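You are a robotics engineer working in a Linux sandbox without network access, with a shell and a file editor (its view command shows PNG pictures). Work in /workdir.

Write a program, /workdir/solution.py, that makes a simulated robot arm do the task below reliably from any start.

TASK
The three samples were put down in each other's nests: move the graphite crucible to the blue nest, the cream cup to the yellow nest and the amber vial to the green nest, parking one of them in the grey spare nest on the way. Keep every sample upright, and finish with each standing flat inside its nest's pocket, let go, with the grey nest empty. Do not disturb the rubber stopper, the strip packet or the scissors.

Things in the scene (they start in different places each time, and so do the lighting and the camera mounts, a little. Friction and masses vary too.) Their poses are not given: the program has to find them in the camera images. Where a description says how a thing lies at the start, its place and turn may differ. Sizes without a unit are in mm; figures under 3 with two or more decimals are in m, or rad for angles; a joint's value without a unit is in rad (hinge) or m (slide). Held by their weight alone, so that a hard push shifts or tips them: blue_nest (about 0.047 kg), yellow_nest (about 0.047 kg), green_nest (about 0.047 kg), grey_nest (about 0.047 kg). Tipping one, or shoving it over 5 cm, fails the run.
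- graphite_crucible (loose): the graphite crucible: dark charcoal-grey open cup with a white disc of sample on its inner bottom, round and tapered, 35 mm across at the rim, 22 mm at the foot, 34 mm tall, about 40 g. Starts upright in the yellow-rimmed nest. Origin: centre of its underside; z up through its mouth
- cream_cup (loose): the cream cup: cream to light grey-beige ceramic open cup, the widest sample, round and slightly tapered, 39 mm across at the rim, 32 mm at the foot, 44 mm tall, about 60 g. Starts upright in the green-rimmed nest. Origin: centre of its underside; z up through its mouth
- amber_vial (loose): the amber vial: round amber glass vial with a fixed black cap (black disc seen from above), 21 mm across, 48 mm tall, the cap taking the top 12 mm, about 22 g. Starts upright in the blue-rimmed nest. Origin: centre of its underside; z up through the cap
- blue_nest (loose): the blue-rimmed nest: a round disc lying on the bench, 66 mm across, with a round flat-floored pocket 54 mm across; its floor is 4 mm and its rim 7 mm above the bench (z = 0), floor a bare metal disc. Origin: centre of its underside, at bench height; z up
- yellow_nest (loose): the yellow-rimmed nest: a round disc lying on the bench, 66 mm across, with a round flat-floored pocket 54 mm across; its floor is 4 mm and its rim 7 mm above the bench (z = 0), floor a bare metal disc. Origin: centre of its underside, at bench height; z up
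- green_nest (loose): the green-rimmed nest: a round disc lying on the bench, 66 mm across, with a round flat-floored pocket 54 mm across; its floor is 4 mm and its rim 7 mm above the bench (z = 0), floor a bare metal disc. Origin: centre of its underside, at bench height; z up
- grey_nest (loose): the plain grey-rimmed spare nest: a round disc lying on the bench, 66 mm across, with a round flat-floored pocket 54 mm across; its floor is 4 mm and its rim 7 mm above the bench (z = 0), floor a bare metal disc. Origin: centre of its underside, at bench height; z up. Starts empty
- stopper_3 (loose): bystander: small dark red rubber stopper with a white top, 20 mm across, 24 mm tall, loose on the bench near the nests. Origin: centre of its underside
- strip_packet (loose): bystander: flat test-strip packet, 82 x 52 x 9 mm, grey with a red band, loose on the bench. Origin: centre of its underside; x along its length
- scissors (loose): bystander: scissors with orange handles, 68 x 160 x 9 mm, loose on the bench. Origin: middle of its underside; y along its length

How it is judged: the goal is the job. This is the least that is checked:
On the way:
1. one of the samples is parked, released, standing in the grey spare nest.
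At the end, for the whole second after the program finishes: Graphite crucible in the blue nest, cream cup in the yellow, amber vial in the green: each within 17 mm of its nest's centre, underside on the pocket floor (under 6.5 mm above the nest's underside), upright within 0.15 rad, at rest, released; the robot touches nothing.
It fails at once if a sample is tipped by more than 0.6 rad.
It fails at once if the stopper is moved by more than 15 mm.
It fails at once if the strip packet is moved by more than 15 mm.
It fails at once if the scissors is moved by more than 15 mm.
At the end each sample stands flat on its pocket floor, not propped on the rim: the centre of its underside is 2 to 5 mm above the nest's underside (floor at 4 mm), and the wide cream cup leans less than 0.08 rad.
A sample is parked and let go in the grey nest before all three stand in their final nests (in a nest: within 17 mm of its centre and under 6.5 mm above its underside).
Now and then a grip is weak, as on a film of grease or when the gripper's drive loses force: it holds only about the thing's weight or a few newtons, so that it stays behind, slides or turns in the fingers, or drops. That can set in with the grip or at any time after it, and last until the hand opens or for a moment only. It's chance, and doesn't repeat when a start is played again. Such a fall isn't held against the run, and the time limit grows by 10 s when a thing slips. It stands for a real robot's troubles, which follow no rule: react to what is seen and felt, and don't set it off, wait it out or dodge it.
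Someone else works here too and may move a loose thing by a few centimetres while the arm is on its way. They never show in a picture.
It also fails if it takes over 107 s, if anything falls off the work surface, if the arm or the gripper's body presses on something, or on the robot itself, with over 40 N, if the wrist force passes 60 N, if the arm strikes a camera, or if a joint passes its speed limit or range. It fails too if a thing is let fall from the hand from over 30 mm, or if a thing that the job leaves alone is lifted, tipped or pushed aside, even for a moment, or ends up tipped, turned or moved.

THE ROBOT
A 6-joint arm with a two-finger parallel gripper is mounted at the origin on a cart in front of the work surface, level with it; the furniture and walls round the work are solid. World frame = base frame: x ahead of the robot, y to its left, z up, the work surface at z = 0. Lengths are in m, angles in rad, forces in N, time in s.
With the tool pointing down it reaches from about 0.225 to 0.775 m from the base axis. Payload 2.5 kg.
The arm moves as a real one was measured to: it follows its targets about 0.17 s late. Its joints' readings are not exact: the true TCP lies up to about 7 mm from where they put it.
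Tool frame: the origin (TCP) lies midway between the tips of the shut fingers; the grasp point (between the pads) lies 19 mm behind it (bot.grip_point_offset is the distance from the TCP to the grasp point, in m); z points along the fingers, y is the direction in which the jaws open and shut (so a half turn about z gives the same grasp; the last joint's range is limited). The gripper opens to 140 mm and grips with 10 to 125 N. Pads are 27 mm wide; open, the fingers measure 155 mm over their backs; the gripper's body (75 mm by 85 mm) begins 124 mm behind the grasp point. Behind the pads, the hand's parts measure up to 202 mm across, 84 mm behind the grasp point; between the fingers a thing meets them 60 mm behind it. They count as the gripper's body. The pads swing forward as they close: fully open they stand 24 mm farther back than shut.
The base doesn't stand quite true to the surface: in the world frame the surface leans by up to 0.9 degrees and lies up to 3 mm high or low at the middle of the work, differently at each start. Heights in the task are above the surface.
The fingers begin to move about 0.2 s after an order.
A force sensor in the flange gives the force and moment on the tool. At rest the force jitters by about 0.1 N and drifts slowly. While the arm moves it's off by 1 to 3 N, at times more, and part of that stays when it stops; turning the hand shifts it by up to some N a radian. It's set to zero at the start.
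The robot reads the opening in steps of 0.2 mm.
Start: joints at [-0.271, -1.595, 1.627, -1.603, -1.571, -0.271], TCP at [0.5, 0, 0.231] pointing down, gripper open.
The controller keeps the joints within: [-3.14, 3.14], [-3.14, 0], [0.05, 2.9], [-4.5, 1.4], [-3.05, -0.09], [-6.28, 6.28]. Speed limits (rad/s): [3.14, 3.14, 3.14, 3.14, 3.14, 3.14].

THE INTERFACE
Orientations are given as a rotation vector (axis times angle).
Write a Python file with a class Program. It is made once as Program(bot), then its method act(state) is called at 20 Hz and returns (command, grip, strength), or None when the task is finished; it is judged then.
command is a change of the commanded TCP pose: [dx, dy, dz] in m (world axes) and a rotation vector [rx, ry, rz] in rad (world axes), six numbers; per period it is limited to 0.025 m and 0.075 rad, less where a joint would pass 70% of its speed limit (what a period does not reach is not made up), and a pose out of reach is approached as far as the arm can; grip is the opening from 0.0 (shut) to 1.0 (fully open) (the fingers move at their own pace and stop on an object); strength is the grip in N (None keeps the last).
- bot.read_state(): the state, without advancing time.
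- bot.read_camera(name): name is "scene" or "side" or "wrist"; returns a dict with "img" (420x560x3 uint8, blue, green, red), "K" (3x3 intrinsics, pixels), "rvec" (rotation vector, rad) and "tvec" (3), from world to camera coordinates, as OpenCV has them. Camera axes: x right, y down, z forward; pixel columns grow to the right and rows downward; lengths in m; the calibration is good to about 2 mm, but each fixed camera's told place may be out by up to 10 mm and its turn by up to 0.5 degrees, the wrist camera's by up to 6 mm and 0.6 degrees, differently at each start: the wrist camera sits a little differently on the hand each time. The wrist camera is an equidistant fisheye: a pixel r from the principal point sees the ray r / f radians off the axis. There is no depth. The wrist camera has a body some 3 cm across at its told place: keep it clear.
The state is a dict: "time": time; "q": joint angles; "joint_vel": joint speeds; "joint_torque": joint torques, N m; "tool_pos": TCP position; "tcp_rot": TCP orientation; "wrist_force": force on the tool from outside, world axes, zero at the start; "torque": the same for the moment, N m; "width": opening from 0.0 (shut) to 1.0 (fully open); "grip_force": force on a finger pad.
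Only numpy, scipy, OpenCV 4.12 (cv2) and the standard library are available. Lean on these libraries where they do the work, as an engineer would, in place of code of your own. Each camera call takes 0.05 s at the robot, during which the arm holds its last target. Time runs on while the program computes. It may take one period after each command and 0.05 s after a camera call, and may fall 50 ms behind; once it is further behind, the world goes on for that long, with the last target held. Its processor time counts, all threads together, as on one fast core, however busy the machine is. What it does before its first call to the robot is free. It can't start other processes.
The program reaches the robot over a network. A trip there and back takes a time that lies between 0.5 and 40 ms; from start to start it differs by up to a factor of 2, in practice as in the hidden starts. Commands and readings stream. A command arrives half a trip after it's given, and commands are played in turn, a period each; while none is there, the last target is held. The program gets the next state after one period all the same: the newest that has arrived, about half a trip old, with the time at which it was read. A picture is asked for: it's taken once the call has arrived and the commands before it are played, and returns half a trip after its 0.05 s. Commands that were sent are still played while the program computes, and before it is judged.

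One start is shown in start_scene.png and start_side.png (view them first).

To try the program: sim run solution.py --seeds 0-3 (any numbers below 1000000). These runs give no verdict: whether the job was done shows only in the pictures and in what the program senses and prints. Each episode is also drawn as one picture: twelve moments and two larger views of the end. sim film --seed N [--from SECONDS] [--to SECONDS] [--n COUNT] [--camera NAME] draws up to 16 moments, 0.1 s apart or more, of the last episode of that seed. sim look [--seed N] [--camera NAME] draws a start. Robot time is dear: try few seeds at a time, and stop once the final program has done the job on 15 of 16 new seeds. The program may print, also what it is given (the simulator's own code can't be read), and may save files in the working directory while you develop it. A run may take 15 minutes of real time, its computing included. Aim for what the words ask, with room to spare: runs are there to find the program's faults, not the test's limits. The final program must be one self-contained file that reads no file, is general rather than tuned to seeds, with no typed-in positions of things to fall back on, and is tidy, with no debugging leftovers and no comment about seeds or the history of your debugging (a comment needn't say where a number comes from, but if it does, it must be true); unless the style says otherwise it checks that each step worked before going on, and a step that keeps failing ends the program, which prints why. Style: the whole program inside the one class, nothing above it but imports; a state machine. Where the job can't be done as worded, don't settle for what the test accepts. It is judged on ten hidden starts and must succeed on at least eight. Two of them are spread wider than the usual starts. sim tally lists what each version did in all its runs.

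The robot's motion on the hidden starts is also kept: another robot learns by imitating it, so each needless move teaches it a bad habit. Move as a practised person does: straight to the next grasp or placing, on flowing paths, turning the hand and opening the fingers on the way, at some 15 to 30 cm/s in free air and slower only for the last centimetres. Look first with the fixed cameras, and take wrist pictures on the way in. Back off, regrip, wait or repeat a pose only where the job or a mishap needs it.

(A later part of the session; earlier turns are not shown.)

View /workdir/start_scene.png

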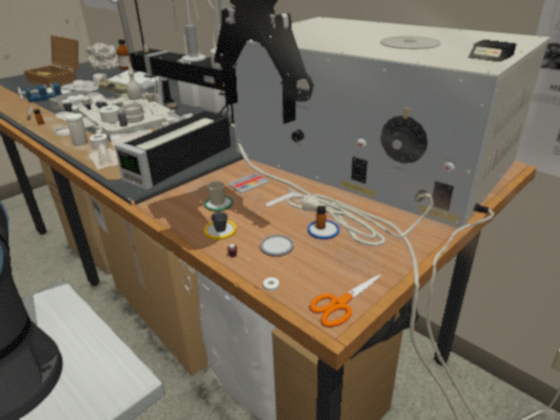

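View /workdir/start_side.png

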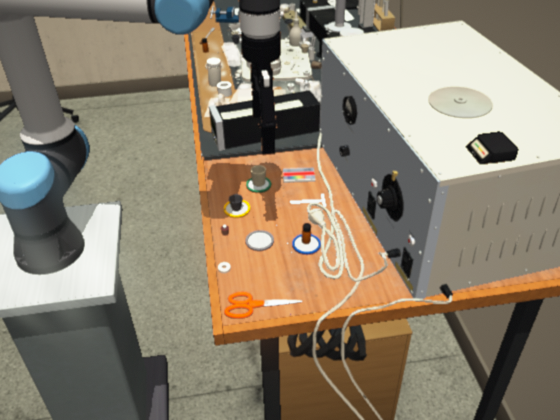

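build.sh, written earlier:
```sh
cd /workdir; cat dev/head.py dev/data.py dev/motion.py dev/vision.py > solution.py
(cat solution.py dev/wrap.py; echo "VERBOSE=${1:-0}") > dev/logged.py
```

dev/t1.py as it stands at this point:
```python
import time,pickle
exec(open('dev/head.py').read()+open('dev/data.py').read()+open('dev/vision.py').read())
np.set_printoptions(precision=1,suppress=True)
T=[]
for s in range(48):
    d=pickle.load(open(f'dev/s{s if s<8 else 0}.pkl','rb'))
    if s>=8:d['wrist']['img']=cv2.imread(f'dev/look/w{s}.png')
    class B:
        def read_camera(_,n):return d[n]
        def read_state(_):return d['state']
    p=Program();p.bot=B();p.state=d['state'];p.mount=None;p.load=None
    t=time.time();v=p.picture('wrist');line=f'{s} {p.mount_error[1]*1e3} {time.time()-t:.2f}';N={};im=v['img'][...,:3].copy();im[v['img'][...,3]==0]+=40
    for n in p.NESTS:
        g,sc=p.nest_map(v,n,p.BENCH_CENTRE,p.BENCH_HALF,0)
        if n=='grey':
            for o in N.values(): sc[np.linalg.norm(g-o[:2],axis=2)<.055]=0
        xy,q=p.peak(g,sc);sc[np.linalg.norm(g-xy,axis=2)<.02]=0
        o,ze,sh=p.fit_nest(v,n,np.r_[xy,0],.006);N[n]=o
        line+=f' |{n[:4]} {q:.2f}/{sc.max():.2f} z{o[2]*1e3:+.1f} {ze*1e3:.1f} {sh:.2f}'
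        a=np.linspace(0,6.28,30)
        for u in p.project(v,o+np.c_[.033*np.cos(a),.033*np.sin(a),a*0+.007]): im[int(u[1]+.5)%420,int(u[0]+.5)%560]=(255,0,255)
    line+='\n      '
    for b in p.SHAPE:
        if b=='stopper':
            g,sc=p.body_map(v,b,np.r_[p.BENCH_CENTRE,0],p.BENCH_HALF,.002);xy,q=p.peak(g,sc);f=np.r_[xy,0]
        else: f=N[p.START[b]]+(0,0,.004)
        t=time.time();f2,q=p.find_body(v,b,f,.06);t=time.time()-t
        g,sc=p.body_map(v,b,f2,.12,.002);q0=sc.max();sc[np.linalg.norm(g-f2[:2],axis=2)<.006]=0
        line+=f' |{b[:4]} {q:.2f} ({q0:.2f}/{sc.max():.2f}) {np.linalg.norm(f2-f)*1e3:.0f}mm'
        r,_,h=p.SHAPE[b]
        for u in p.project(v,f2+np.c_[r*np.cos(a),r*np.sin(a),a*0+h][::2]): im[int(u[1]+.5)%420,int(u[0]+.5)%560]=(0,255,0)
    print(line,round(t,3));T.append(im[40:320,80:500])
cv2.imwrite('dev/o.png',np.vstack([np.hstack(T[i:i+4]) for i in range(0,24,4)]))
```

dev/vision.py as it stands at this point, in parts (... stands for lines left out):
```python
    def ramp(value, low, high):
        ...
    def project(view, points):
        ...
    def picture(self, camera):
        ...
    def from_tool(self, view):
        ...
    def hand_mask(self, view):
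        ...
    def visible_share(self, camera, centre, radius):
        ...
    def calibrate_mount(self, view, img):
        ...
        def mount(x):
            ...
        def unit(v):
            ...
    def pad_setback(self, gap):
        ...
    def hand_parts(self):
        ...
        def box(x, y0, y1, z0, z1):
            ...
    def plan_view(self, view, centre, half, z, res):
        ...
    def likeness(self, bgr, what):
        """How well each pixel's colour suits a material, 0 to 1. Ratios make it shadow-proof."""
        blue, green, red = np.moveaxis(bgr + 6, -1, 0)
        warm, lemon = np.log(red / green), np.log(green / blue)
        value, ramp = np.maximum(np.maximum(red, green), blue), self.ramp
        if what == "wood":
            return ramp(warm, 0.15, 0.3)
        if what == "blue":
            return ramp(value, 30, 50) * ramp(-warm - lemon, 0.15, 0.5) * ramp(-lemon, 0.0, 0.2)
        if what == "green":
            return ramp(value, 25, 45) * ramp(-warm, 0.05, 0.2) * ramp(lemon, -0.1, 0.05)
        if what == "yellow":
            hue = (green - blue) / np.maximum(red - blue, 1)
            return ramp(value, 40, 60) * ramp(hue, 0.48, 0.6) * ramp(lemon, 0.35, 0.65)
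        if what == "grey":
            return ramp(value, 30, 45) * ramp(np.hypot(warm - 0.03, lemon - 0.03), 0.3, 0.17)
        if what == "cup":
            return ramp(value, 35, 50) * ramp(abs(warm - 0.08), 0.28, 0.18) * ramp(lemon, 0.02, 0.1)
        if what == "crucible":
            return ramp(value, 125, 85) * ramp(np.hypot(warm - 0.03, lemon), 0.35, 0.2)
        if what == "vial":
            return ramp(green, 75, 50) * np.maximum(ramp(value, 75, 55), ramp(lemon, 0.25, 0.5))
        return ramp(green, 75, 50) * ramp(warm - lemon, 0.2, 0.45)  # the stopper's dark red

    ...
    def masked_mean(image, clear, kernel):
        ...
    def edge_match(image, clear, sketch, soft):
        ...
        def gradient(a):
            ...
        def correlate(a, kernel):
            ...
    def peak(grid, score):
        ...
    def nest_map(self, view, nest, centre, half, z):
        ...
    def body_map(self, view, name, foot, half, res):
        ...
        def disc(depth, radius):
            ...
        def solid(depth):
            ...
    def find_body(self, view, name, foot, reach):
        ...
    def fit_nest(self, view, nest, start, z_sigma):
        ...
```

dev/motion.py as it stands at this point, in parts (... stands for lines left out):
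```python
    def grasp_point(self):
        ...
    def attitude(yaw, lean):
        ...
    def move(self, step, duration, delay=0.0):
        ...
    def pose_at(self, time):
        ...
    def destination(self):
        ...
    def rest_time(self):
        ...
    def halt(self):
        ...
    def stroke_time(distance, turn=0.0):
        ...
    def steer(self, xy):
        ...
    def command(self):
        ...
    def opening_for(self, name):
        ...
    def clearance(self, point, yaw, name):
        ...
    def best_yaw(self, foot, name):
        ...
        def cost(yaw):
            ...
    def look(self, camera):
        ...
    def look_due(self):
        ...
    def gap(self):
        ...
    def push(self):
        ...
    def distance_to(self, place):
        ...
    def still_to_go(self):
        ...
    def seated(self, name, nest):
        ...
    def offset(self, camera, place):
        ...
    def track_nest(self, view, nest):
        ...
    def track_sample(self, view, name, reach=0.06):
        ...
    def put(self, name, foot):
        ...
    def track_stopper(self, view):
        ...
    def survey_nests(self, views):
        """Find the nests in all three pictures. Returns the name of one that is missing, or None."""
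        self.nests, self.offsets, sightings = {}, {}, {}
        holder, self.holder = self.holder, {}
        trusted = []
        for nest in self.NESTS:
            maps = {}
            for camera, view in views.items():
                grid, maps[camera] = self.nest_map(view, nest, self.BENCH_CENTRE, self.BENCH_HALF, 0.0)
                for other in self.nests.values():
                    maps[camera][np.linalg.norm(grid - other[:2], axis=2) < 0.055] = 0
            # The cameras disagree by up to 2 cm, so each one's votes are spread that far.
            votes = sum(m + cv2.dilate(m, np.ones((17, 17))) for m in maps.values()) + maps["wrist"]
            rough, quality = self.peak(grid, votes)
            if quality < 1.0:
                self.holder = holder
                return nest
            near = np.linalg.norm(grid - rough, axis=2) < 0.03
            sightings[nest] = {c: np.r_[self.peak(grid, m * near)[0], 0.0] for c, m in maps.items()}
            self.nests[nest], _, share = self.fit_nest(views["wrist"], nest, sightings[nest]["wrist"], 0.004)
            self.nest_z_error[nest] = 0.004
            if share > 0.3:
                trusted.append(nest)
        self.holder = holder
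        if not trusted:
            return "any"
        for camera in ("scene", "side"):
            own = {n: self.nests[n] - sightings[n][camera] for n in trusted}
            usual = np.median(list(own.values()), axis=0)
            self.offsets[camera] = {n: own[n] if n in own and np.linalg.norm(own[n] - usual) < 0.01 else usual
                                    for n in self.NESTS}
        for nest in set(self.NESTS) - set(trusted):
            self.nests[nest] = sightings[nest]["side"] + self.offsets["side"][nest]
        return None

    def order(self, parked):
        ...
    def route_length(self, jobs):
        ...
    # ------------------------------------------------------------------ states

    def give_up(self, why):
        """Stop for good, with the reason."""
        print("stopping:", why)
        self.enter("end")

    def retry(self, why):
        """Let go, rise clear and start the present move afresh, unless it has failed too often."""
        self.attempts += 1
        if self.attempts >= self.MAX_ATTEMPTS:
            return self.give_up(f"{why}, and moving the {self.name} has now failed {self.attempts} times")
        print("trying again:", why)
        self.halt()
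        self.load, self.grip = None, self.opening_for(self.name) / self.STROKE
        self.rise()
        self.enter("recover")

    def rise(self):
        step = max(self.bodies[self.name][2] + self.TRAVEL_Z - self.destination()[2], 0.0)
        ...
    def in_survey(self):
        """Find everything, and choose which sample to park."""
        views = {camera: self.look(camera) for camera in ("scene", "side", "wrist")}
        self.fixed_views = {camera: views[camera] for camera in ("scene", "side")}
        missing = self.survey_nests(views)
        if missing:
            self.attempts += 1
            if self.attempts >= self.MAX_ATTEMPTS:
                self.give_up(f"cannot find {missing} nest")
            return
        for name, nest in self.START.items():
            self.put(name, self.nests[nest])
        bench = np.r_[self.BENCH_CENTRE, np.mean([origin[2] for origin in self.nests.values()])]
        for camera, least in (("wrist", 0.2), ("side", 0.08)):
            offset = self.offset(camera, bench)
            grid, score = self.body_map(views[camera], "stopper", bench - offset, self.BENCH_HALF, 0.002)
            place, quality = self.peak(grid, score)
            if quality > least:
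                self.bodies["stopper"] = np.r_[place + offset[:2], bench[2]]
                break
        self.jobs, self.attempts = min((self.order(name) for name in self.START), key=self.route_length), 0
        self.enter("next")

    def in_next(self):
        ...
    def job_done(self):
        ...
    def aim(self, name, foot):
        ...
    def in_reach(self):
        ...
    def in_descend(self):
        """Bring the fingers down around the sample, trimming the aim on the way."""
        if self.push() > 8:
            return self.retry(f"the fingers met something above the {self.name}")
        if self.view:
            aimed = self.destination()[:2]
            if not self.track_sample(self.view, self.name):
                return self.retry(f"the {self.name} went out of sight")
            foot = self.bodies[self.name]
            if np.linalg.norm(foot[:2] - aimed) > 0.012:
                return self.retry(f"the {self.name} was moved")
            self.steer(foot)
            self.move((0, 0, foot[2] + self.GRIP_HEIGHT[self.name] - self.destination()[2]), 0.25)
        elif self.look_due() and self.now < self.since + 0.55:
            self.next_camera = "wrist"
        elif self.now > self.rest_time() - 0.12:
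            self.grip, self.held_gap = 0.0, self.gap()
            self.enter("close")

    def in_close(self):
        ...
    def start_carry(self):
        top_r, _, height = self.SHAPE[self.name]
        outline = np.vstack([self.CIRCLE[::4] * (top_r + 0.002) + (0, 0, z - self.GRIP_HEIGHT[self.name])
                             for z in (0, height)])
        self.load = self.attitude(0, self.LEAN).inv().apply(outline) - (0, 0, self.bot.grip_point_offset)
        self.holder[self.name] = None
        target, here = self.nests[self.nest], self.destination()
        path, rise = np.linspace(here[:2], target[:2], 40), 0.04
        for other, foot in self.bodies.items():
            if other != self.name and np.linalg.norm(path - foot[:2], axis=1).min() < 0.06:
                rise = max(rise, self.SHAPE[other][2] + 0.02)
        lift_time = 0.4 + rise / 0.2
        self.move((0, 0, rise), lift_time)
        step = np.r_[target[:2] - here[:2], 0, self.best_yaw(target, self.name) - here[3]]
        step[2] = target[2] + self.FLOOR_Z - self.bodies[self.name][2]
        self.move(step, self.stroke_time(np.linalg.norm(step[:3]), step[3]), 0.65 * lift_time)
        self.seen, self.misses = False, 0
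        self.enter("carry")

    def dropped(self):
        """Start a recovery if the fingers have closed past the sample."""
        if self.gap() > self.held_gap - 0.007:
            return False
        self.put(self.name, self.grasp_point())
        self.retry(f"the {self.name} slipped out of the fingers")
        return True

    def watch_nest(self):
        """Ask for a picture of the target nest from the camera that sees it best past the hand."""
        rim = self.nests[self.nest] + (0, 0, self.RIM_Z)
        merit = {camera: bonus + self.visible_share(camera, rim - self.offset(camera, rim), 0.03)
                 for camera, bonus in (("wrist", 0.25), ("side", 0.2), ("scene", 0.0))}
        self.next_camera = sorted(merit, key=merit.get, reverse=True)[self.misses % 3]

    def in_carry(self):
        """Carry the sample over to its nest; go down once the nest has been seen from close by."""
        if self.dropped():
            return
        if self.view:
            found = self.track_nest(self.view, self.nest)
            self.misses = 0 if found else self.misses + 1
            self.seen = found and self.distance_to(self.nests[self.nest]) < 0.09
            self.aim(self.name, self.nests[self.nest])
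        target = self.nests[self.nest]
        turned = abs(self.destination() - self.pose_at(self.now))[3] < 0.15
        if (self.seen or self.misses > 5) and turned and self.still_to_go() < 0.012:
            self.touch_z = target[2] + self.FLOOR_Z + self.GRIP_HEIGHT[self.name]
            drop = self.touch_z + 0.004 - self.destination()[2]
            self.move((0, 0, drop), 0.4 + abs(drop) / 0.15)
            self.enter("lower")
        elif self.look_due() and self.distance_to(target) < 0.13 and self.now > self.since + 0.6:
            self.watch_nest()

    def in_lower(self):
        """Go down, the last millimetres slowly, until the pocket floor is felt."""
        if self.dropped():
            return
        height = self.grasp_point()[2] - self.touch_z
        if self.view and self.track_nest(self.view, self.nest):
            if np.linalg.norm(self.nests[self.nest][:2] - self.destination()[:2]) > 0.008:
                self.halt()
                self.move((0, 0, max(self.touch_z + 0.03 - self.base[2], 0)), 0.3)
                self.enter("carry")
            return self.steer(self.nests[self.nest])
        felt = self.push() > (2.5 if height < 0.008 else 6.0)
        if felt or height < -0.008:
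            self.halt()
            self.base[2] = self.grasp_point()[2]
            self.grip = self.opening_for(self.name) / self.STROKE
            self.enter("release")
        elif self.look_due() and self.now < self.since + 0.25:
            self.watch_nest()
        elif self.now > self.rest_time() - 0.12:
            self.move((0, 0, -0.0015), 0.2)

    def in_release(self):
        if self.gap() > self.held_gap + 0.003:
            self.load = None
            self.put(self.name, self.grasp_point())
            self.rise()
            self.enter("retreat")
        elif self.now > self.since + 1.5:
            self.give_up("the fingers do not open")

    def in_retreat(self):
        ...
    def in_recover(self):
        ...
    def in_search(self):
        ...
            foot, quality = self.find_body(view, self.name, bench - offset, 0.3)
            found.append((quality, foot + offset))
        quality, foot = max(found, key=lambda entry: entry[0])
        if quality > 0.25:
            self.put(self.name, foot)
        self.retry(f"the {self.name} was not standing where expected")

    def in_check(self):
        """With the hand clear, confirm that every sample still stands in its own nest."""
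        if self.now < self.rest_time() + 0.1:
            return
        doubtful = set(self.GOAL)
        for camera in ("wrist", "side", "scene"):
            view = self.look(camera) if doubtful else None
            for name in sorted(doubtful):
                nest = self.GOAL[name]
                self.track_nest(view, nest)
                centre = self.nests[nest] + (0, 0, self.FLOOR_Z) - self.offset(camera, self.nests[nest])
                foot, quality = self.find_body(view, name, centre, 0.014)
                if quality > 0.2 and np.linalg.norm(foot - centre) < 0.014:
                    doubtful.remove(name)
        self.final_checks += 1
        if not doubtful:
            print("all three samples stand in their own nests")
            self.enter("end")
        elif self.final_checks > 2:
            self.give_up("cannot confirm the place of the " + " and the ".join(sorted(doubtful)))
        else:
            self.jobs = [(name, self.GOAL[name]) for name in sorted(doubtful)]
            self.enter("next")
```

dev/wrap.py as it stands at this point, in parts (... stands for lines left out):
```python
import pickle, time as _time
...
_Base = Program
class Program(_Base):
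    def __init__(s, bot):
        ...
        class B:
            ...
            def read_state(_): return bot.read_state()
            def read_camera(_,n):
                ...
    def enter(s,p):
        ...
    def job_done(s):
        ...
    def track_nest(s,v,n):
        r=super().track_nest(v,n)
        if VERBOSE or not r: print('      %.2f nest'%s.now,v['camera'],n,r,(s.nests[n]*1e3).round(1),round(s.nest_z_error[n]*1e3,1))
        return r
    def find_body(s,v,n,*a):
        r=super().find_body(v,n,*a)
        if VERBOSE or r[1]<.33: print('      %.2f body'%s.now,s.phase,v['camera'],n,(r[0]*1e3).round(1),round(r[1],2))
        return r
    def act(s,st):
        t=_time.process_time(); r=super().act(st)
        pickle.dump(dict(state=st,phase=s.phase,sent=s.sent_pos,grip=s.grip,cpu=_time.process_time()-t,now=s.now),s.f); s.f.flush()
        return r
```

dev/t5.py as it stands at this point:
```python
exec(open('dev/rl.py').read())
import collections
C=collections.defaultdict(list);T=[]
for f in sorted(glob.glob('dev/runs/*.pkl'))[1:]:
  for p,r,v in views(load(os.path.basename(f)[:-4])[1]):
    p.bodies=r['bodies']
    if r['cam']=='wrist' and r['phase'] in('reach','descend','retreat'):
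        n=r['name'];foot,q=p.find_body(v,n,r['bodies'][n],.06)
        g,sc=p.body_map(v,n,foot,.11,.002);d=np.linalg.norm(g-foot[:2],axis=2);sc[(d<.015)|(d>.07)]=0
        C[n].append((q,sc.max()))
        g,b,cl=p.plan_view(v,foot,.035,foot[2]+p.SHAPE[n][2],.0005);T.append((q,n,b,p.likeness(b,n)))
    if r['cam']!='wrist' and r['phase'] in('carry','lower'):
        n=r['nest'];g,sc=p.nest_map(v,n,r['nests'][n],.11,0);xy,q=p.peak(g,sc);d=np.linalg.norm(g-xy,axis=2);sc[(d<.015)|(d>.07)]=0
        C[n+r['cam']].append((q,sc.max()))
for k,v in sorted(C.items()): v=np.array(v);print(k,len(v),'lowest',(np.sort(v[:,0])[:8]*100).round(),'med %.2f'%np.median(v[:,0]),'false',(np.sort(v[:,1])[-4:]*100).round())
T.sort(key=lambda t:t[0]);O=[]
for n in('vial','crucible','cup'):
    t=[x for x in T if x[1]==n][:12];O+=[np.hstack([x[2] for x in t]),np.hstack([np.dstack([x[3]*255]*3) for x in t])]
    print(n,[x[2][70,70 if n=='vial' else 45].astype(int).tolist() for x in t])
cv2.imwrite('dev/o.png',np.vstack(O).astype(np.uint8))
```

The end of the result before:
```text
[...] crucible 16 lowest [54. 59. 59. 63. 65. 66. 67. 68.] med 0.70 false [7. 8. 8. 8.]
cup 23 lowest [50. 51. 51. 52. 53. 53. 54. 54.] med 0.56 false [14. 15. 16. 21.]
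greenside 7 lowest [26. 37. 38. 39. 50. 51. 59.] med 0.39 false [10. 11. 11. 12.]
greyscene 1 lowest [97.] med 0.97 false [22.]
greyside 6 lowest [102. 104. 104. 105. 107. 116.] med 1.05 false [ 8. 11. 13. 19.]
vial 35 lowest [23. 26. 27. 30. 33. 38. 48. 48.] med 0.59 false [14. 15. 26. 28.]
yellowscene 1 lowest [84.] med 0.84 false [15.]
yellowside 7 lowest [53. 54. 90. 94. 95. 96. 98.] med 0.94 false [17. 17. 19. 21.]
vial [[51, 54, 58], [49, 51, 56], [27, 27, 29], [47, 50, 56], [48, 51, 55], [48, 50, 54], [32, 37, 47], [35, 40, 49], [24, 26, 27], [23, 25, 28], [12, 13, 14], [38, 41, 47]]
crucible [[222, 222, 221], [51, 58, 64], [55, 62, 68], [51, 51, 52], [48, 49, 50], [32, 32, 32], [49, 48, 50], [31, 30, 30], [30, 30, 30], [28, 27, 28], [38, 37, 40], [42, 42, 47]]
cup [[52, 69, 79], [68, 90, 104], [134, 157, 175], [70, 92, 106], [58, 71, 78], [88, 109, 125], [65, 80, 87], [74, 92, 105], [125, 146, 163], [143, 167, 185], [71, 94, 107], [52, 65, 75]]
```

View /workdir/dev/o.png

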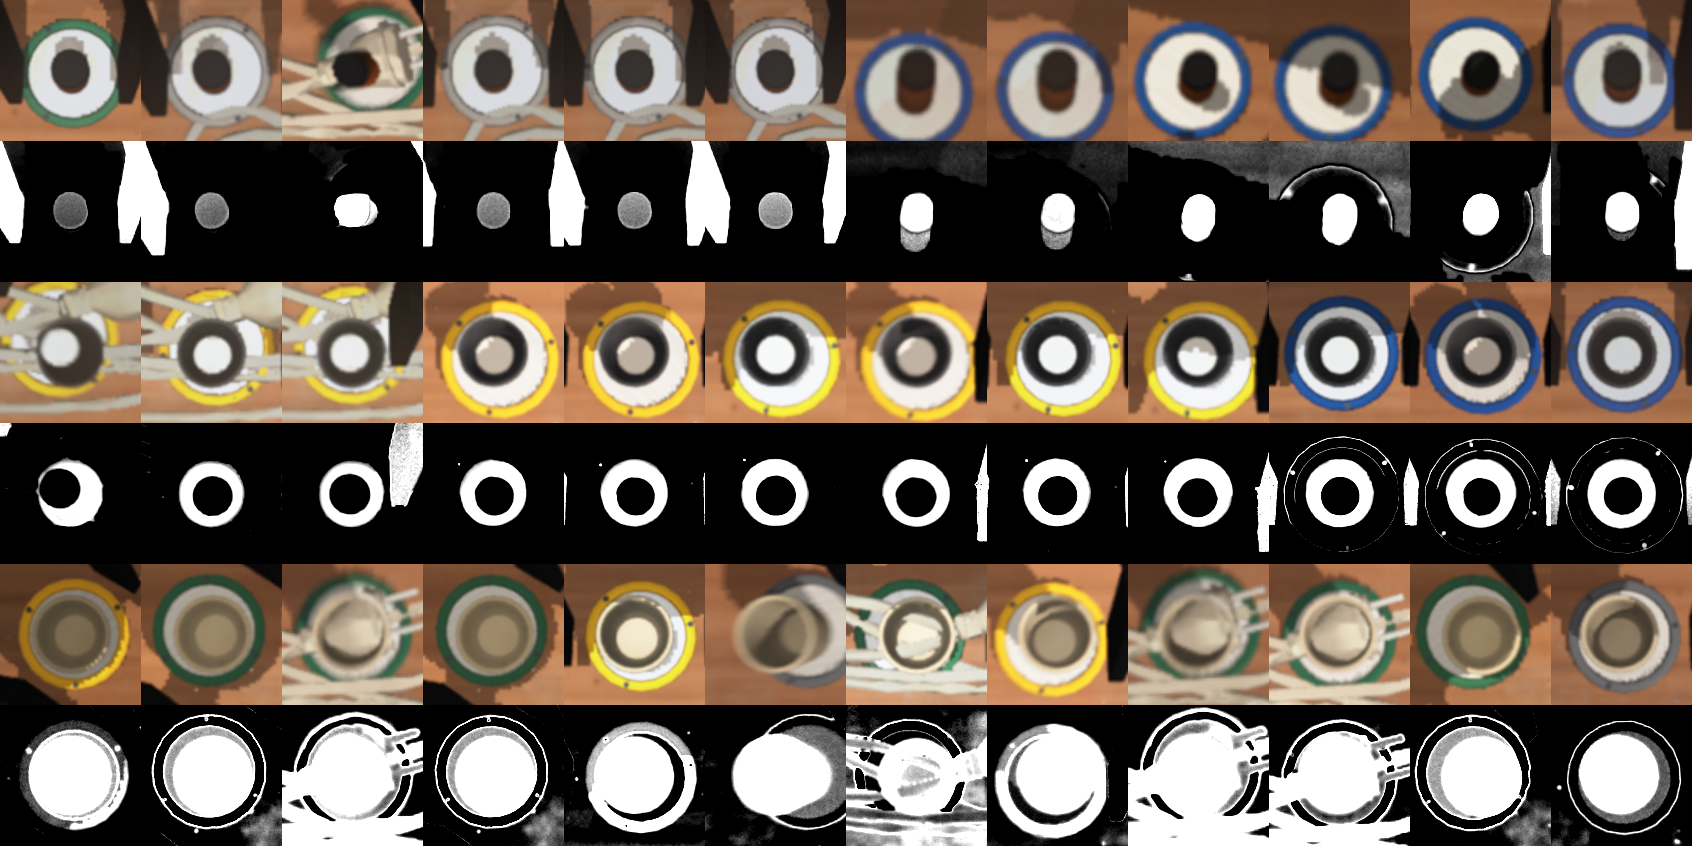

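```bash
cd /workdir; python3 - <<'E'
s=open('dev/vision.py').read()
s=s.replace("ramp(-warm - lemon, 0.15, 0.5) * ramp(-lemon, 0.0, 0.2)","ramp(-warm - lemon, 0.02, 0.3) * ramp(-lemon, 0.0, 0.12)")
s=s.replace("return ramp(green, 75, 50) * np.maximum(ramp(value, 75, 55), ramp(lemon, 0.25, 0.5))","cap = ramp(value, 115, 85) * ramp(warm, 0.4, 0.25)\n            return np.maximum(cap, ramp(green, 90, 65) * ramp(warm, 0.3, 0.5) * ramp(lemon, 0.1, 0.3))")
s=s.replace("return ramp(value, 125, 85) *","return ramp(value, 140, 100) *")
s=s.replace("ramp(green, 75, 50) * ramp(warm - lemon, 0.2, 0.45)","ramp(green, 85, 60) * ramp(warm - lemon, 0.15, 0.4)")
open('dev/vision.py','w').write(s)
s=open('dev/motion.py').read()
a=s.index("    def in_check(")
s=s[:a]+'''    def in_check(self):
        """While the hand rises clear, make sure that no sample has been moved out of its nest since."""
        if self.now < self.rest_time():
            return
        views = [self.look(camera) for camera in ("wrist", "side")]
        for name, nest in self.GOAL.items():
            sightings = []
            for view in views:
                self.track_nest(view, nest)
                offset = self.offset(view["camera"], self.bodies[name])
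                foot, quality = self.find_body(view, name, self.bodies[name] - offset, 0.05)
                sightings.append((quality, foot + offset))
            quality, foot = max(sightings, key=lambda sighting: sighting[0])
            if quality > 0.38 and np.linalg.norm(foot - self.bodies[name]) > 0.012:
                self.put(name, foot)
                self.jobs.append((name, nest))
        self.final_checks += 1
        if not self.jobs:
            print("all three samples were set down in their own nests")
            self.enter("end")
        elif self.final_checks > 2:
            self.give_up(f"the {self.jobs[0][0]} does not stay in its nest")
        else:
            self.enter("next")
'''
s=s.replace('''        if self.dropped():
            return
        if self.view:
            found''','''        if self.dropped():
            return
        if self.state["grip_force"] < 0.3 * self.GRIP_FORCE and self.distance_to(self.picked_at) < 0.004:
            return self.put_back()
        if self.view:
            found''')
s=s.replace('''        target, here = self.nests[self.nest], self.destination()
''','''        target, here = self.nests[self.nest], self.destination()
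        self.picked_at, self.regrip = here[:3], False
''')
s=s.replace('''    def watch_nest(self):''','''    def put_back(self):
        """The grip went weak at lift-off: set the sample down where it stood, to take it afresh."""
        self.halt()
        self.touch_z, self.regrip = self.picked_at[2], True
        step = self.picked_at + (0, 0, 0.002) - self.base[:3]
        self.move(step * (1, 1, 0), 0.2)
        self.move(step * (0, 0, 1), 0.4 + abs(step[2]) / 0.15)
        self.enter("lower")

    def watch_nest(self):''')
s=s.replace("if felt or height < -0.008:","if felt or height < (0.0005 if self.regrip else -0.008):")
s=s.replace("elif self.look_due() and self.now < self.since + 0.25:","elif self.look_due() and self.now < self.since + 0.25 and not self.regrip:")
s=s.replace('''            self.rise()
            self.enter("retreat")
        elif self.now > self.since + 1.5:
            self.give_up("the fingers do not open")
''','''            if self.regrip:
                self.enter("regrip")
            else:
                self.rise()
                self.enter("retreat")
        elif self.now > self.since + 1.5:
            self.give_up("the fingers do not open")

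    def in_regrip(self):
        """Close again at the same spot, once the open hand has seen the sample standing there."""
        if self.gap() > self.opening_for(self.name) - 0.004:
            if self.count_failure(f"the grip on the {self.name} was weak"):
                self.next_camera = "wrist"
                self.enter("descend")
        elif self.now > self.since + 1.5:
            self.give_up("the fingers do not open")
''')
a=s.index("    def retry(");b=s.index("    def rise(")
s=s[:a]+'''    def count_failure(self, why):
        """Note a failed try. True if another may follow; otherwise the program stops."""
        self.attempts += 1
        if self.attempts >= self.MAX_ATTEMPTS:
            self.give_up(f"{why}, after {self.attempts} tries")
            return False
        print("trying again:", why)
        return True

    def retry(self, why):
        """Let go, rise clear and start the present move afresh."""
        if self.count_failure(why):
            self.halt()
            self.load, self.grip = None, self.opening_for(self.name) / self.STROKE
            self.rise()
            self.enter("recover")

'''+s[b:]
s=s.replace('''            self.attempts += 1
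            if self.attempts >= self.MAX_ATTEMPTS:
                self.give_up(f"cannot find {missing} nest")
            return
''','''            self.count_failure(f"cannot find the {missing} nest")
            return
''').replace('return "any"','return "rim of any"')
s=s.replace("elif self.look_due() and self.now < self.since + 0.55:","elif self.look_due() and self.now < min(self.since + 0.55, self.rest_time() - 0.15):")
open('dev/motion.py','w').write(s)
s=open('dev/wrap.py').read()
s=s.replace("        t=_time.process_time(); r=","        if s.phase in('carry','lower') and (st['grip_force']<12)!=getattr(s,'wk',False): s.wk=st['grip_force']<12; print('  !! %.2f'%st['time'],s.phase,s.name,'gf %.1f'%st['grip_force'],((s.grasp_point()-s.picked_at)*1e3).round())\n        t=_time.process_time(); r=")
s=s.replace("if VERBOSE or r[1]<.33:","if VERBOSE or (r[1]<.36 and s.phase!='check'):").replace("if VERBOSE or not r:","if VERBOSE or (not r and s.phase!='check'):")
open('dev/wrap.py','w').write(s)
E
sh dev/build.sh 0; python3 dev/t5.py | head -11;  sim run dev/logged.py --seeds 13-20 | grep -v drawn
```

```text
bluescene 2 lowest [62. 66.] med 0.64 false [12. 12.]
blueside 10 lowest [26. 42. 76. 80. 80. 81. 86. 87.] med 0.81 false [13. 13. 14. 19.]
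crucible 16 lowest [60. 65. 66. 67. 69. 70. 71. 72.] med 0.73 false [ 8.  8.  8. 10.]
cup 23 lowest [50. 51. 51. 52. 53. 53. 54. 54.] med 0.56 false [14. 15. 16. 21.]
greenside 7 lowest [26. 37. 38. 39. 50. 51. 59.] med 0.39 false [10. 11. 11. 12.]
greyscene 1 lowest [97.] med 0.97 false [22.]
greyside 6 lowest [102. 104. 104. 105. 107. 116.] med 1.05 false [ 8. 11. 13. 19.]
vial 35 lowest [30. 54. 58. 60. 61. 62. 62. 62.] med 0.67 false [26. 27. 32. 36.]
yellowscene 1 lowest [84.] med 0.84 false [15.]
yellowside 7 lowest [53. 54. 90. 94. 95. 96. 98.] med 0.94 false [17. 17. 19. 21.]
vial [[27, 27, 29], [24, 26, 27], [12, 13, 14], [32, 32, 33], [32, 37, 47], [24, 25, 28], [30, 31, 32], [30, 30, 31], [14, 16, 17], [18, 20, 21], [35, 40, 49], [25, 27, 30]]
seed 13: stopped at 12.22 s: the force at the wrist passed 60 N (12.22 s, 0.42 s of it while the program computed)
  peaks (forces smoothed over 0.04 s; joint_speed as a share of its limit): {'wrist_N': 70.38, 'joint_speed': 0.32}; upsets: ['grey_nest was moved 32 mm at 1.1 s']
  printed:
    LOG 1799219077415
          4.06 nest wrist grey False [648.5 -78.5   1.3] 4.0
          4.37 nest scene grey False [648.5 -78.5   1.3] 4.0
          4.67 nest wrist grey False [648.5 -78.5   1.3] 4.0
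          4.99 nest side grey False [648.5 -78.5   1.3] 4.0
          5.31 nest scene grey False [648.5 -78.5   1.3] 4.0
          5.62 nest wrist grey False [648.5 -78.5   1.3] 4.0
          5.93 nest side grey False [648.5 -78.5   1.3] 4.0
       6.48 crucible touch +3.4 mm, Fz 8.3, gap 32.5
          7.05 body retreat wrist crucible [666.1 -62.6   7.7] 0.18
          7.36 body retreat wrist crucible [689.5 -79.1   7.7] 0.2
          7.67 body retreat wrist crucible [689.3 -78.6   7.4] 0.07
          7.98 body retreat wrist crucible [605.4 -70.    7.8] 0.03
    trying again: the crucible cannot be seen standing in the grey nest
    7.98 recover crucible gp=[648.5 -78.5  95.3] gap=65.0
          8.80 body reach wrist crucible [ 701.8 -125.1    9.9] 0.26
          9.11 body reach wrist crucible [ 701.1 -128.3    7.3] 0.28
          9.43 body reach wrist crucible [ 701.5 -126.3    5.3] 0.28
          9.74 body reach wrist crucible [ 702.1 -123.7    5.1] 0.29
          10.06 body reach wrist crucible [ 702.  -123.9    4.8] 0.28
          10.37 body reach wrist crucible [ 701.5 -125.3    5.1] 0.27
          10.68 body reach wrist crucible [ 701.9 -123.7    4.7] 0.28
    10.83 search crucible gp=[ 629.2 -104.9   97.8] gap=65.0
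          10.95 body search wrist crucible [748.4 -58.5   4.7] 0.3
    trying again: the crucible was not standing where expected
    11.01 recover crucible gp=[ 629.2 -104.9   97.8] gap=65.0
seed 14: ran (23.91 s, 0.35 s of it while the program computed)
  peaks (forces smoothed over 0.04 s; joint_speed as a share of its limit): {'wrist_N': 23.01, 'joint_speed': 0.43}
  printed:
    LOG 1799219077795
       4.01 crucible touch +3.7 mm, Fz 17.2, gap 32.5
            seated off [-0.6  0.4  4. ] yaw 0.00
       8.81 cup touch +0.7 mm, Fz 9.4, gap 36.8
            seated off [ 0.4 -0.1  4. ] yaw 0.00
          10.43 body reach wrist vial [ 526.7 -219.2    6.2] 0.33
      !! 11.87 carry vial gf 2.6 [-0.  0.  2.]
       12.62 vial touch +0.1 mm, Fz 0.2, gap 20.7
    12.87 regrip vial gp=[ 527.  -218.7   46.1] gap=28.4
    trying again: the grip on the vial was weak
      !! 13.72 carry vial gf 19.6 [-0. -0.  0.]
       16.66 vial touch +1.0 mm, Fz 11.7, gap 19.0
            seated off [ 0.8 -0.3  4. ] yaw 0.00
          17.78 nest wrist grey False [468.8 -30.2  -0.5] 1.1
       21.51 crucible touch -1.0 mm, Fz 6.7, gap 32.5
            seated off [ 0.8 -0.4  4. ] yaw 0.00
    all three samples were set down in their own nests
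    22.45 end crucible gp=[ 530.8 -218.9   94.2] gap=65.0
seed 15: ran (24.21 s, 0.49 s of it while the program computed)
  peaks (forces smoothed over 0.04 s; joint_speed as a share of its limit): {'wrist_N': 16.48, 'joint_speed': 0.4}
  printed:
    LOG 1799219077934
       4.79 cup touch -3.2 mm, Fz 6.6, gap 36.8
            seated off [ 2.8 -1.7  4. ] yaw 0.00
       9.99 vial touch +0.8 mm, Fz 9.1, gap 19.2
            seated off [0.5 0.5 4. ] yaw 0.00
       15.46 crucible touch -0.5 mm, Fz 11.3, gap 32.5
            seated off [ 3.  -2.3  4. ] yaw 0.00
          17.04 nest wrist grey False [ 616.4 -189.3   -3.1] 1.1
          17.04 body reach wrist cup [ 620.5 -194.3    0.9] 0.36
          17.36 nest wrist grey False [ 616.4 -189.3   -3.1] 1.1
       21.76 cup touch -1.4 mm, Fz 10.2, gap 36.8
            seated off [ 0.7 -0.4  4. ] yaw 0.00
    all three samples were set down in their own nests
    22.70 end cup gp=[450.3 165.7  90.1] gap=68.9
seed 16: ran (23.22 s, 0.53 s of it while the program computed)
  peaks (forces smoothed over 0.04 s; joint_speed as a share of its limit): {'wrist_N': 18.56, 'joint_speed': 0.37}; upsets: ['grey_nest was moved 20 mm at 1.1 s']
  printed:
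    LOG 1799219077489
       4.68 vial touch +1.6 mm, Fz 6.4, gap 19.2
            seated off [0.4 1.4 4. ] yaw 0.00
       9.90 crucible touch +0.1 mm, Fz 11.5, gap 32.7
            seated off [ 0.3 -0.   4. ] yaw 0.00
       15.72 cup touch -0.6 mm, Fz 8.1, gap 36.9
            seated off [ 1.6 -0.5  4. ] yaw 0.00
       20.83 vial touch -0.1 mm, Fz 6.0, gap 19.2
            seated off [0.5 1.7 4. ] yaw 0.00
    all three samples were set down in their own nests
    21.78 end vial gp=[459.4 167.4  94.3] gap=51.0
seed 17: ran (21.68 s, 0.47 s of it while the program computed)
  peaks (forces smoothed over 0.04 s; joint_speed as a share of its limit): {'wrist_N': 17.37, 'joint_speed': 0.46}
  printed:
    LOG 1799219122266
       4.71 crucible touch -3.0 mm, Fz 8.6, gap 32.8
            seated off [ 0.4 -0.   4. ] yaw 0.00
       9.72 cup touch +0.5 mm, Fz 6.8, gap 36.9
            seated off [ 0.9 -0.4  4. ] yaw 0.00
       14.50 vial touch +2.4 mm, Fz 9.5, gap 19.2
            seated off [ 0.3 -0.   4. ] yaw 0.00
          15.78 nest wrist grey False [621.5 -35.    2.3] 1.0
       19.30 crucible touch -1.3 mm, Fz 12.5, gap 32.8
            seated off [ 0.4 -0.4  4. ] yaw 0.00
    all three samples were set down in their own nests
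    20.24 end crucible gp=[ 522.4 -129.4   92.3] gap=65.0
seed 18: ran (26.3 s, 0.52 s of it while the program computed)
  peaks (forces smoothed over 0.04 s; joint_speed as a share of its limit): {'wrist_N': 18.06, 'joint_speed': 0.46}; upsets: ['grey_nest was moved 35 mm at 1.2 s']
  printed:
    LOG 1799219148695
          0.75 body reach wrist cup [462.6   3.3   2.1] 0.28
          1.07 body reach wrist cup [464.7   2.9   2.2] 0.27
          1.38 body descend wrist cup [463.2   2.3   3.7] 0.35
      !! 2.50 carry cup gf 3.0 [-0.  0.  0.]
       3.20 cup touch +0.2 mm, Fz -0.1, gap 37.8
    3.45 regrip cup gp=[463.2   2.3  43.4] gap=43.8
    trying again: the grip on the cup was weak
      !! 4.32 carry cup gf 17.6 [ 0. -0.  0.]
       6.52 cup touch +0.6 mm, Fz 4.9, gap 36.8
            seated off [1.7 0.3 4. ] yaw 0.00
       11.43 vial touch +0.8 mm, Fz 10.0, gap 19.0
            seated off [ 1.6 -1.9  4. ] yaw 0.00
       18.25 crucible touch -2.8 mm, Fz 10.6, gap 32.1
            seated off [ 1.2 -7.2  4. ] yaw 0.00
       23.92 cup touch -0.6 mm, Fz 7.8, gap 36.8
            seated off [ 1.2 -1.3  4. ] yaw 0.00
    all three samples were set down in their own nests
    24.87 end cup gp=[ 654.5 -215.4   97.5] gap=68.9
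seed 19: ran (23.33 s, 0.34 s of it while the program computed)
  peaks (forces smoothed over 0.04 s; joint_speed as a share of its limit): {'wrist_N': 15.76, 'joint_speed': 0.37}
  printed:
    LOG 1799219167762
          0.93 body reach wrist vial [447.2 107.    0.3] 0.19
       5.07 vial touch -3.6 mm, Fz 9.4, gap 19.2
            seated off [2.4 2.2 4. ] yaw 0.00
       10.27 crucible touch -0.1 mm, Fz 9.1, gap 32.8
            seated off [0.3 0.2 4. ] yaw 0.00
       15.37 cup touch +1.3 mm, Fz 6.7, gap 37.1
            seated off [0.  0.3 4. ] yaw 0.00
       20.97 vial touch -0.6 mm, Fz 8.7, gap 19.2
            seated off [ 2.1 -3.4  4. ] yaw 0.00
    all three samples were set down in their own nests
    21.91 end vial gp=[ 647.4 -127.8   93.7] gap=51.0
seed 20: ran (23.66 s, 0.37 s of it while the program computed)
  peaks (forces smoothed over 0.04 s; joint_speed as a share of its limit): {'wrist_N': 21.8, 'joint_speed': 0.45}; upsets: ['grey_nest was moved 26 mm at 0.9 s']
  printed:
    LOG 1799219181751
       4.26 crucible touch +3.8 mm, Fz 14.0, gap 32.7
            seated off [-1.2 -0.6  4. ] yaw 0.00
       9.18 cup touch +1.1 mm, Fz 10.3, gap 36.8
            seated off [ 0.1 -0.8  4. ] yaw 0.00
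       14.65 vial touch +1.9 mm, Fz 10.8, gap 19.0
            seated off [ 0.9 -0.1  4. ] yaw 0.00
       21.27 crucible touch -1.8 mm, Fz 8.0, gap 32.8
            seated off [-0.  0.  4.] yaw 0.00
    all three samples were set down in their own nests
    22.23 end crucible gp=[ 650.1 -210.    98.8] gap=65.0
8 run
```

```bash
cd /workdir; cat > dev/t6.py <<'E'
exec(open('dev/rl.py').read())
T=[]
for tag,n,a,b in ((1799219077415,'grey',0,8.1),(1799219148695,'blue',16,19),(1799219148695,'green',0,1.5)):
  for p,r,v in views(load(tag)[1]):
    if a<=r['state']['time']<=b:
        c=r['nests'].get(n,np.array([.648,-.078,0]) if n=='grey' else np.array([.463,0,0]))
        g,sc=p.nest_map(v,n,c,.11,0);sc[np.linalg.norm(g-c[:2],axis=2)>.065]=0;xy,q=p.peak(g,sc)
        g,im,cl=p.plan_view(v,c,.09,.006,.00075);im=(im*(.6+.4*cl[...,None])).astype(np.uint8)
        cv2.circle(im,tuple(((xy-g[0,0])/.00075)[::-1].astype(int).tolist()),44,(255,0,255),1)
        cv2.putText(im,'%.1f %s %s %.2f'%(r['state']['time'],r['phase'],r['cam'],q),(3,14),0,.5,(255,255,0));T.append(im)
T+=[T[0]*0]*(-len(T)%7)
cv2.imwrite('dev/o.png',np.vstack([np.hstack(T[i:i+7]) for i in range(0,len(T),7)]))
E
python3 dev/t6.py
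```

View /workdir/dev/o.png

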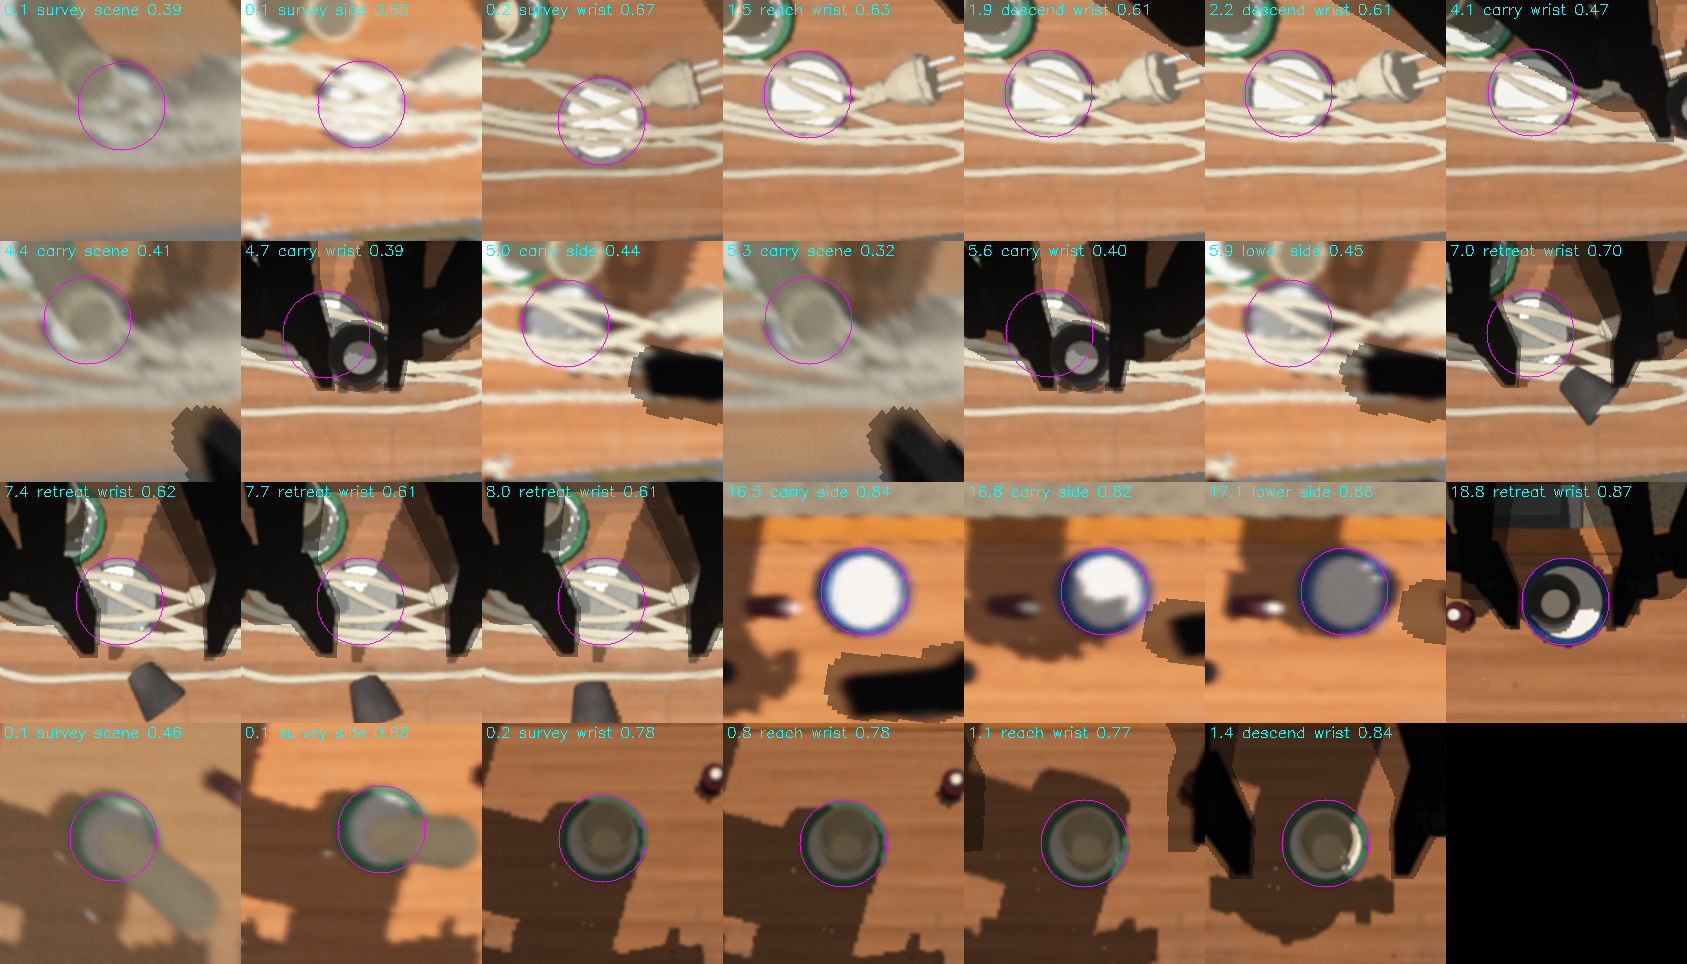

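```bash
cd /workdir; cat > dev/t7.py <<'E'
exec(open('dev/rl.py').read())
import collections
src=open('solution.py').read()
tags=[os.path.basename(f)[:-4] for f in sorted(glob.glob('dev/runs/*.pkl'))[1:]]
V=[(t,p.mount,r,v) for t in tags for p,r,v in views(load(t)[1]) if not(t=='1799219077415' and r['state']['time']>6)]
for soft in (40,20,10):
  exec(src.replace('40 * res','%d * res'%soft));C=collections.defaultdict(list)
  for t,m,r,v in V:
    p=Program.__new__(Program);p.bodies=r['bodies']
    if r['cam']=='wrist' and r['phase'] in('reach','descend','retreat'):
        n=r['name'];foot,q=p.find_body(v,n,r['bodies'][n],.06)
        p.bodies=dict(p.bodies,x=foot);f2,q2=p.find_body(v,n,foot,.08)
        C[n].append((q,q2))
  for k,v in sorted(C.items()): v=np.array(v);print(soft,k,len(v),'lowest',(np.sort(v[:,0])[:8]*100).round(),'med %.2f'%np.median(v[:,0]),'false',(np.sort(v[:,1])[-6:]*100).round())
C=collections.defaultdict(list)
for t,m,r,v in V:
    if r['phase'] in('carry','lower') or (r['phase'] in('reach','descend') and r['nest']=='grey'):
        n=r['nest'];c=r['nests'][n];g,sc=p.nest_map(v,n,c,.11,0);sc[np.linalg.norm(g-c[:2],axis=2)>.065]=0
        for o in r['nests']:
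            if o!=n: sc[np.linalg.norm(g-r['nests'][o][:2],axis=2)<.05]=0
        xy,q=p.peak(g,sc);sc[np.linalg.norm(g-xy,axis=2)<.015]=0
        C[n+r['cam']].append((q,sc.max(),q-sc.max()))
for k,v in sorted(C.items()): v=np.array(v);print(k,len(v),'lowest',(np.sort(v[:,0])[:8]*100).round(),'false',(np.sort(v[:,1])[-5:]*100).round(),'margin',(np.sort(v[:,2])[:8]*100).round())
dump(1799219077795,11.7,12.4);dump(1799219148695,2.3,3.0)
for r in load(1799219148695)[1]: print('%.1f'%r['state']['time'],r['nests'].get('blue',np.zeros(3))*1e3,end='')
E
python3 dev/t7.py
```

```text
40 crucible 62 lowest [43. 43. 43. 45. 59. 60. 61. 61.] med 0.75 false [15. 15. 16. 21. 21. 24.]
40 cup 62 lowest [26. 28. 35. 36. 37. 42. 46. 47.] med 0.55 false [16. 18. 18. 19. 23. 24.]
40 vial 76 lowest [19. 30. 31. 40. 49. 54. 54. 54.] med 0.67 false [25. 29. 30. 33. 35. 38.]
20 crucible 62 lowest [45. 46. 46. 48. 64. 65. 66. 66.] med 0.80 false [17. 17. 21. 22. 23. 27.]
20 cup 62 lowest [35. 35. 40. 40. 43. 49. 51. 52.] med 0.62 false [19. 20. 21. 22. 26. 27.]
20 vial 76 lowest [23. 32. 35. 45. 55. 59. 59. 59.] med 0.72 false [30. 31. 35. 36. 38. 42.]
10 crucible 62 lowest [47. 47. 48. 50. 67. 67. 68. 69.] med 0.82 false [18. 22. 23. 24. 27. 29.]
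10 cup 62 lowest [39. 40. 43. 43. 47. 54. 54. 55.] med 0.66 false [22. 22. 22. 24. 28. 30.]
10 vial 76 lowest [25. 33. 36. 49. 58. 62. 63. 63.] med 0.76 false [31. 33. 37. 41. 41. 45.]
bluescene 4 lowest [62. 66. 78. 79.] false [12. 12. 13. 14.] margin [49. 55. 65. 65.]
blueside 26 lowest [26. 42. 76. 77. 78. 80. 80. 81.] false [16. 17. 19. 19. 19.] margin [20. 31. 57. 60. 65. 66. 68. 68.]
bluewrist 5 lowest [70. 79. 82. 89. 90.] false [13. 15. 17. 20. 22.] margin [57. 62. 67. 68. 70.]
greenside 22 lowest [26. 37. 38. 39. 43. 44. 50. 51.] false [14. 15. 17. 17. 18.] margin [19. 30. 30. 30. 32. 32. 39. 42.]
greenwrist 8 lowest [46. 49. 51. 60. 83. 84. 87. 88.] false [14. 14. 16. 16. 21.] margin [32. 35. 36. 50. 66. 68. 71. 74.]
greyscene 4 lowest [32. 41. 58. 97.] false [22. 25. 29. 42.] margin [ 7. 12. 17. 75.]
greyside 18 lowest [ 44.  45.  66.  86.  92.  99. 102. 104.] false [32. 33. 34. 39. 40.] margin [10. 11. 27. 53. 54. 80. 84. 90.]
greywrist 66 lowest [ 0.  0.  0.  0.  0.  2. 39. 40.] false [21. 21. 24. 24. 24.] margin [ 0.  0.  0.  0.  0.  2. 15. 17.]
yellowscene 3 lowest [53. 84. 90.] false [15. 17. 19.] margin [35. 70. 71.]
yellowside 19 lowest [46. 50. 53. 54. 83. 90. 92. 94.] false [18. 18. 19. 19. 29.] margin [32. 37. 39. 40. 63. 69. 71. 77.]
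yellowwrist 8 lowest [50. 54. 83. 91. 92. 92. 97. 97.] false [15. 16. 16. 22. 22.] margin [38. 39. 61. 69. 77. 81. 81. 81.]
11.717 carry    [ 532.6 -218.7   35.3] [ 532.9 -218.8   29. ] [-0.1  0.3  4.1] g0 w19.2 f19.6 cpu0
11.767 carry    [ 532.6 -218.7   39.9] [ 532.7 -218.7   29.3] [-0.  -0.  -0.6] g0 w19.2 f18.4 cpu0
11.817 carry    [ 532.6 -218.7   45.3] [ 532.5 -218.6   30.3] [ 0.4 -0.2 -1.1] g0 w19.2 f18.4 cpu0
11.867 lower    [ 532.6 -218.7   44.9] [ 532.4 -218.6   32.5] [ 0.1  0.8 -1. ] g0 w20.5 f2.6 cpu0
11.917 lower    [ 532.6 -218.7   43.8] [ 532.5 -218.6   35.8] [ 0.   0.4 -0.9] g0 w20.7 f0.6 cpu0
11.967 lower    [ 532.6 -218.7   42.1] [ 532.6 -218.7   39.3] [0.8 0.1 0.2] g0 w20.7 f0.1 cpu0
12.017 lower    [ 532.6 -218.7   40.1] [ 532.7 -218.8   41.7] [-0.2 -0.2  0.7] g0 w20.2 f0.2 cpu1
12.067 lower    [ 532.6 -218.7   37.8] [ 532.8 -218.8   42.6] [0.3 0.1 0.3] g0 w19.2 f0.3 cpu0
12.117 lower    [ 532.6 -218.7   35.6] [ 532.8 -218.8   42.5] [0.  0.4 0.6] g0 w19.0 f0.6 cpu1
12.167 lower    [ 532.6 -218.7   33.6] [ 532.7 -218.8   41.5] [0.1 0.3 0.5] g0 w19.5 f0.5 cpu0
12.217 lower    [ 532.6 -218.7   31.9] [ 532.7 -218.8   39.9] [0.3 0.2 0.5] g0 w20.0 f0.8 cpu0
12.267 lower    [ 532.6 -218.7   30.6] [ 532.6 -218.7   38.1] [0.4 0.5 0.2] g0 w20.9 f0.0 cpu0
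12.317 lower    [ 532.6 -218.7   29.6] [ 532.6 -218.7   36.2] [0.4 0.2 0.3] g0 w20.7 f0.1 cpu0
12.367 lower    [ 532.6 -218.7   28.9] [ 532.6 -218.7   34.4] [ 0.5 -0.   0.4] g0 w20.7 f0.3 cpu0
2.300 carry    [468.8   2.3  26.5] [468.9   2.2  25.9] [-0.5  0.   2.3] g0 w36.9 f17.6 cpu0
2.350 carry    [468.8   2.3  28.6] [468.9   2.2  25.9] [-0.4  0.1  2.6] g0 w36.9 f17.6 cpu0
2.400 carry    [468.8   2.3  31.9] [468.8   2.3  25.9] [ 0.7 -0.1 -0.3] g0 w36.9 f17.6 cpu0
2.450 carry    [468.8   2.3  36. ] [468.7   2.3  26.1] [ 0.4  0.1 -1. ] g0 w37.1 f13.5 cpu0
2.500 lower    [468.8   2.3  35.8] [468.6   2.3  27.1] [ 0.4 -0.3 -1.1] g0 w37.8 f3.0 cpu0
2.550 lower    [468.8   2.3  35. ] [468.6   2.3  29. ] [ 0.4  0.5 -1.1] g0 w37.8 f2.1 cpu0
2.600 lower    [468.8   2.3  33.9] [468.7   2.3  31.4] [ 0.5 -0.3 -0.4] g0 w37.8 f2.0 cpu0
2.650 lower    [468.8   2.3  32.6] [468.9   2.3  33.2] [ 0.8 -0.2 -0.1] g0 w37.8 f1.9 cpu0
2.700 lower    [468.8   2.3  31.3] [468.9   2.3  34.1] [ 1.  -0.3 -0.1] g0 w37.8 f1.9 cpu1
2.750 lower    [468.8   2.3  29.9] [468.9   2.2  34.1] [0.6 0.2 0.1] g0 w37.8 f1.9 cpu0
2.800 lower    [468.8   2.3  28.8] [468.9   2.3  33.6] [0.8 0.2 0.1] g0 w37.8 f1.9 cpu0
2.850 lower    [468.8   2.3  27.8] [468.8   2.3  32.7] [ 1.   0.1 -0. ] g0 w37.8 f2.0 cpu0
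2.900 lower    [468.8   2.3  26.9] [468.8   2.3  31.6] [0.9 0.2 0.1] g0 w37.8 f2.0 cpu0
2.950 lower    [468.8   2.3  26.2] [468.8   2.3  30.5] [ 1.  -0.4 -0. ] g0 w37.8 f2.0 cpu0
3.000 lower    [468.8   2.3  25.4] [468.8   2.3  29.4] [ 0.8 -0.4 -0.1] g0 w37.8 f2.0 cpu0
0.1 [0. 0. 0.]0.1 [0. 0. 0.]0.2 [0. 0. 0.]0.8 [406.2 159.3  -3.1]1.1 [406.2 159.3  -3.1]1.4 [406.2 159.3  -3.1]1.7 [406.2 159.3  -3.1]3.7 [406.2 159.3  -3.1]5.2 [406.2 159.3  -3.1]5.5 [406.2 159.3  -3.1]5.8 [406.2 159.3  -3.1]7.1 [406.2 159.3  -3.1]7.9 [406.2 159.3  -3.1]8.2 [405.9 158.9   1. ]8.5 [407.4 158.9   2.5]10.1 [407.8 158.9   2.3]10.4 [407.8 158.9   2.3]10.7 [407.8 158.9   2.3]12.0 [407.8 158.9   2.3]13.2 [407.8 158.9   2.3]13.5 [407.8 158.9   2.3]13.8 [407.8 158.9   2.3]16.5 [407.8 158.9   2.3]16.8 [407.8 158.9   2.3]17.1 [407.8 158.9   2.3]18.8 [407.8 158.9   2.3]19.5 [407.8 158.7   3.6]19.9 [407.8 158.7   3.6]20.2 [407.8 158.7   3.6]22.5 [407.8 158.7   3.6]22.9 [407.8 158.7   3.6]23.2 [407.8 158.7   3.6]24.5 [407.8 158.7   3.6]24.8 [407.8 158.7   3.6]24.9 [407.8 158.7   3.6]
```

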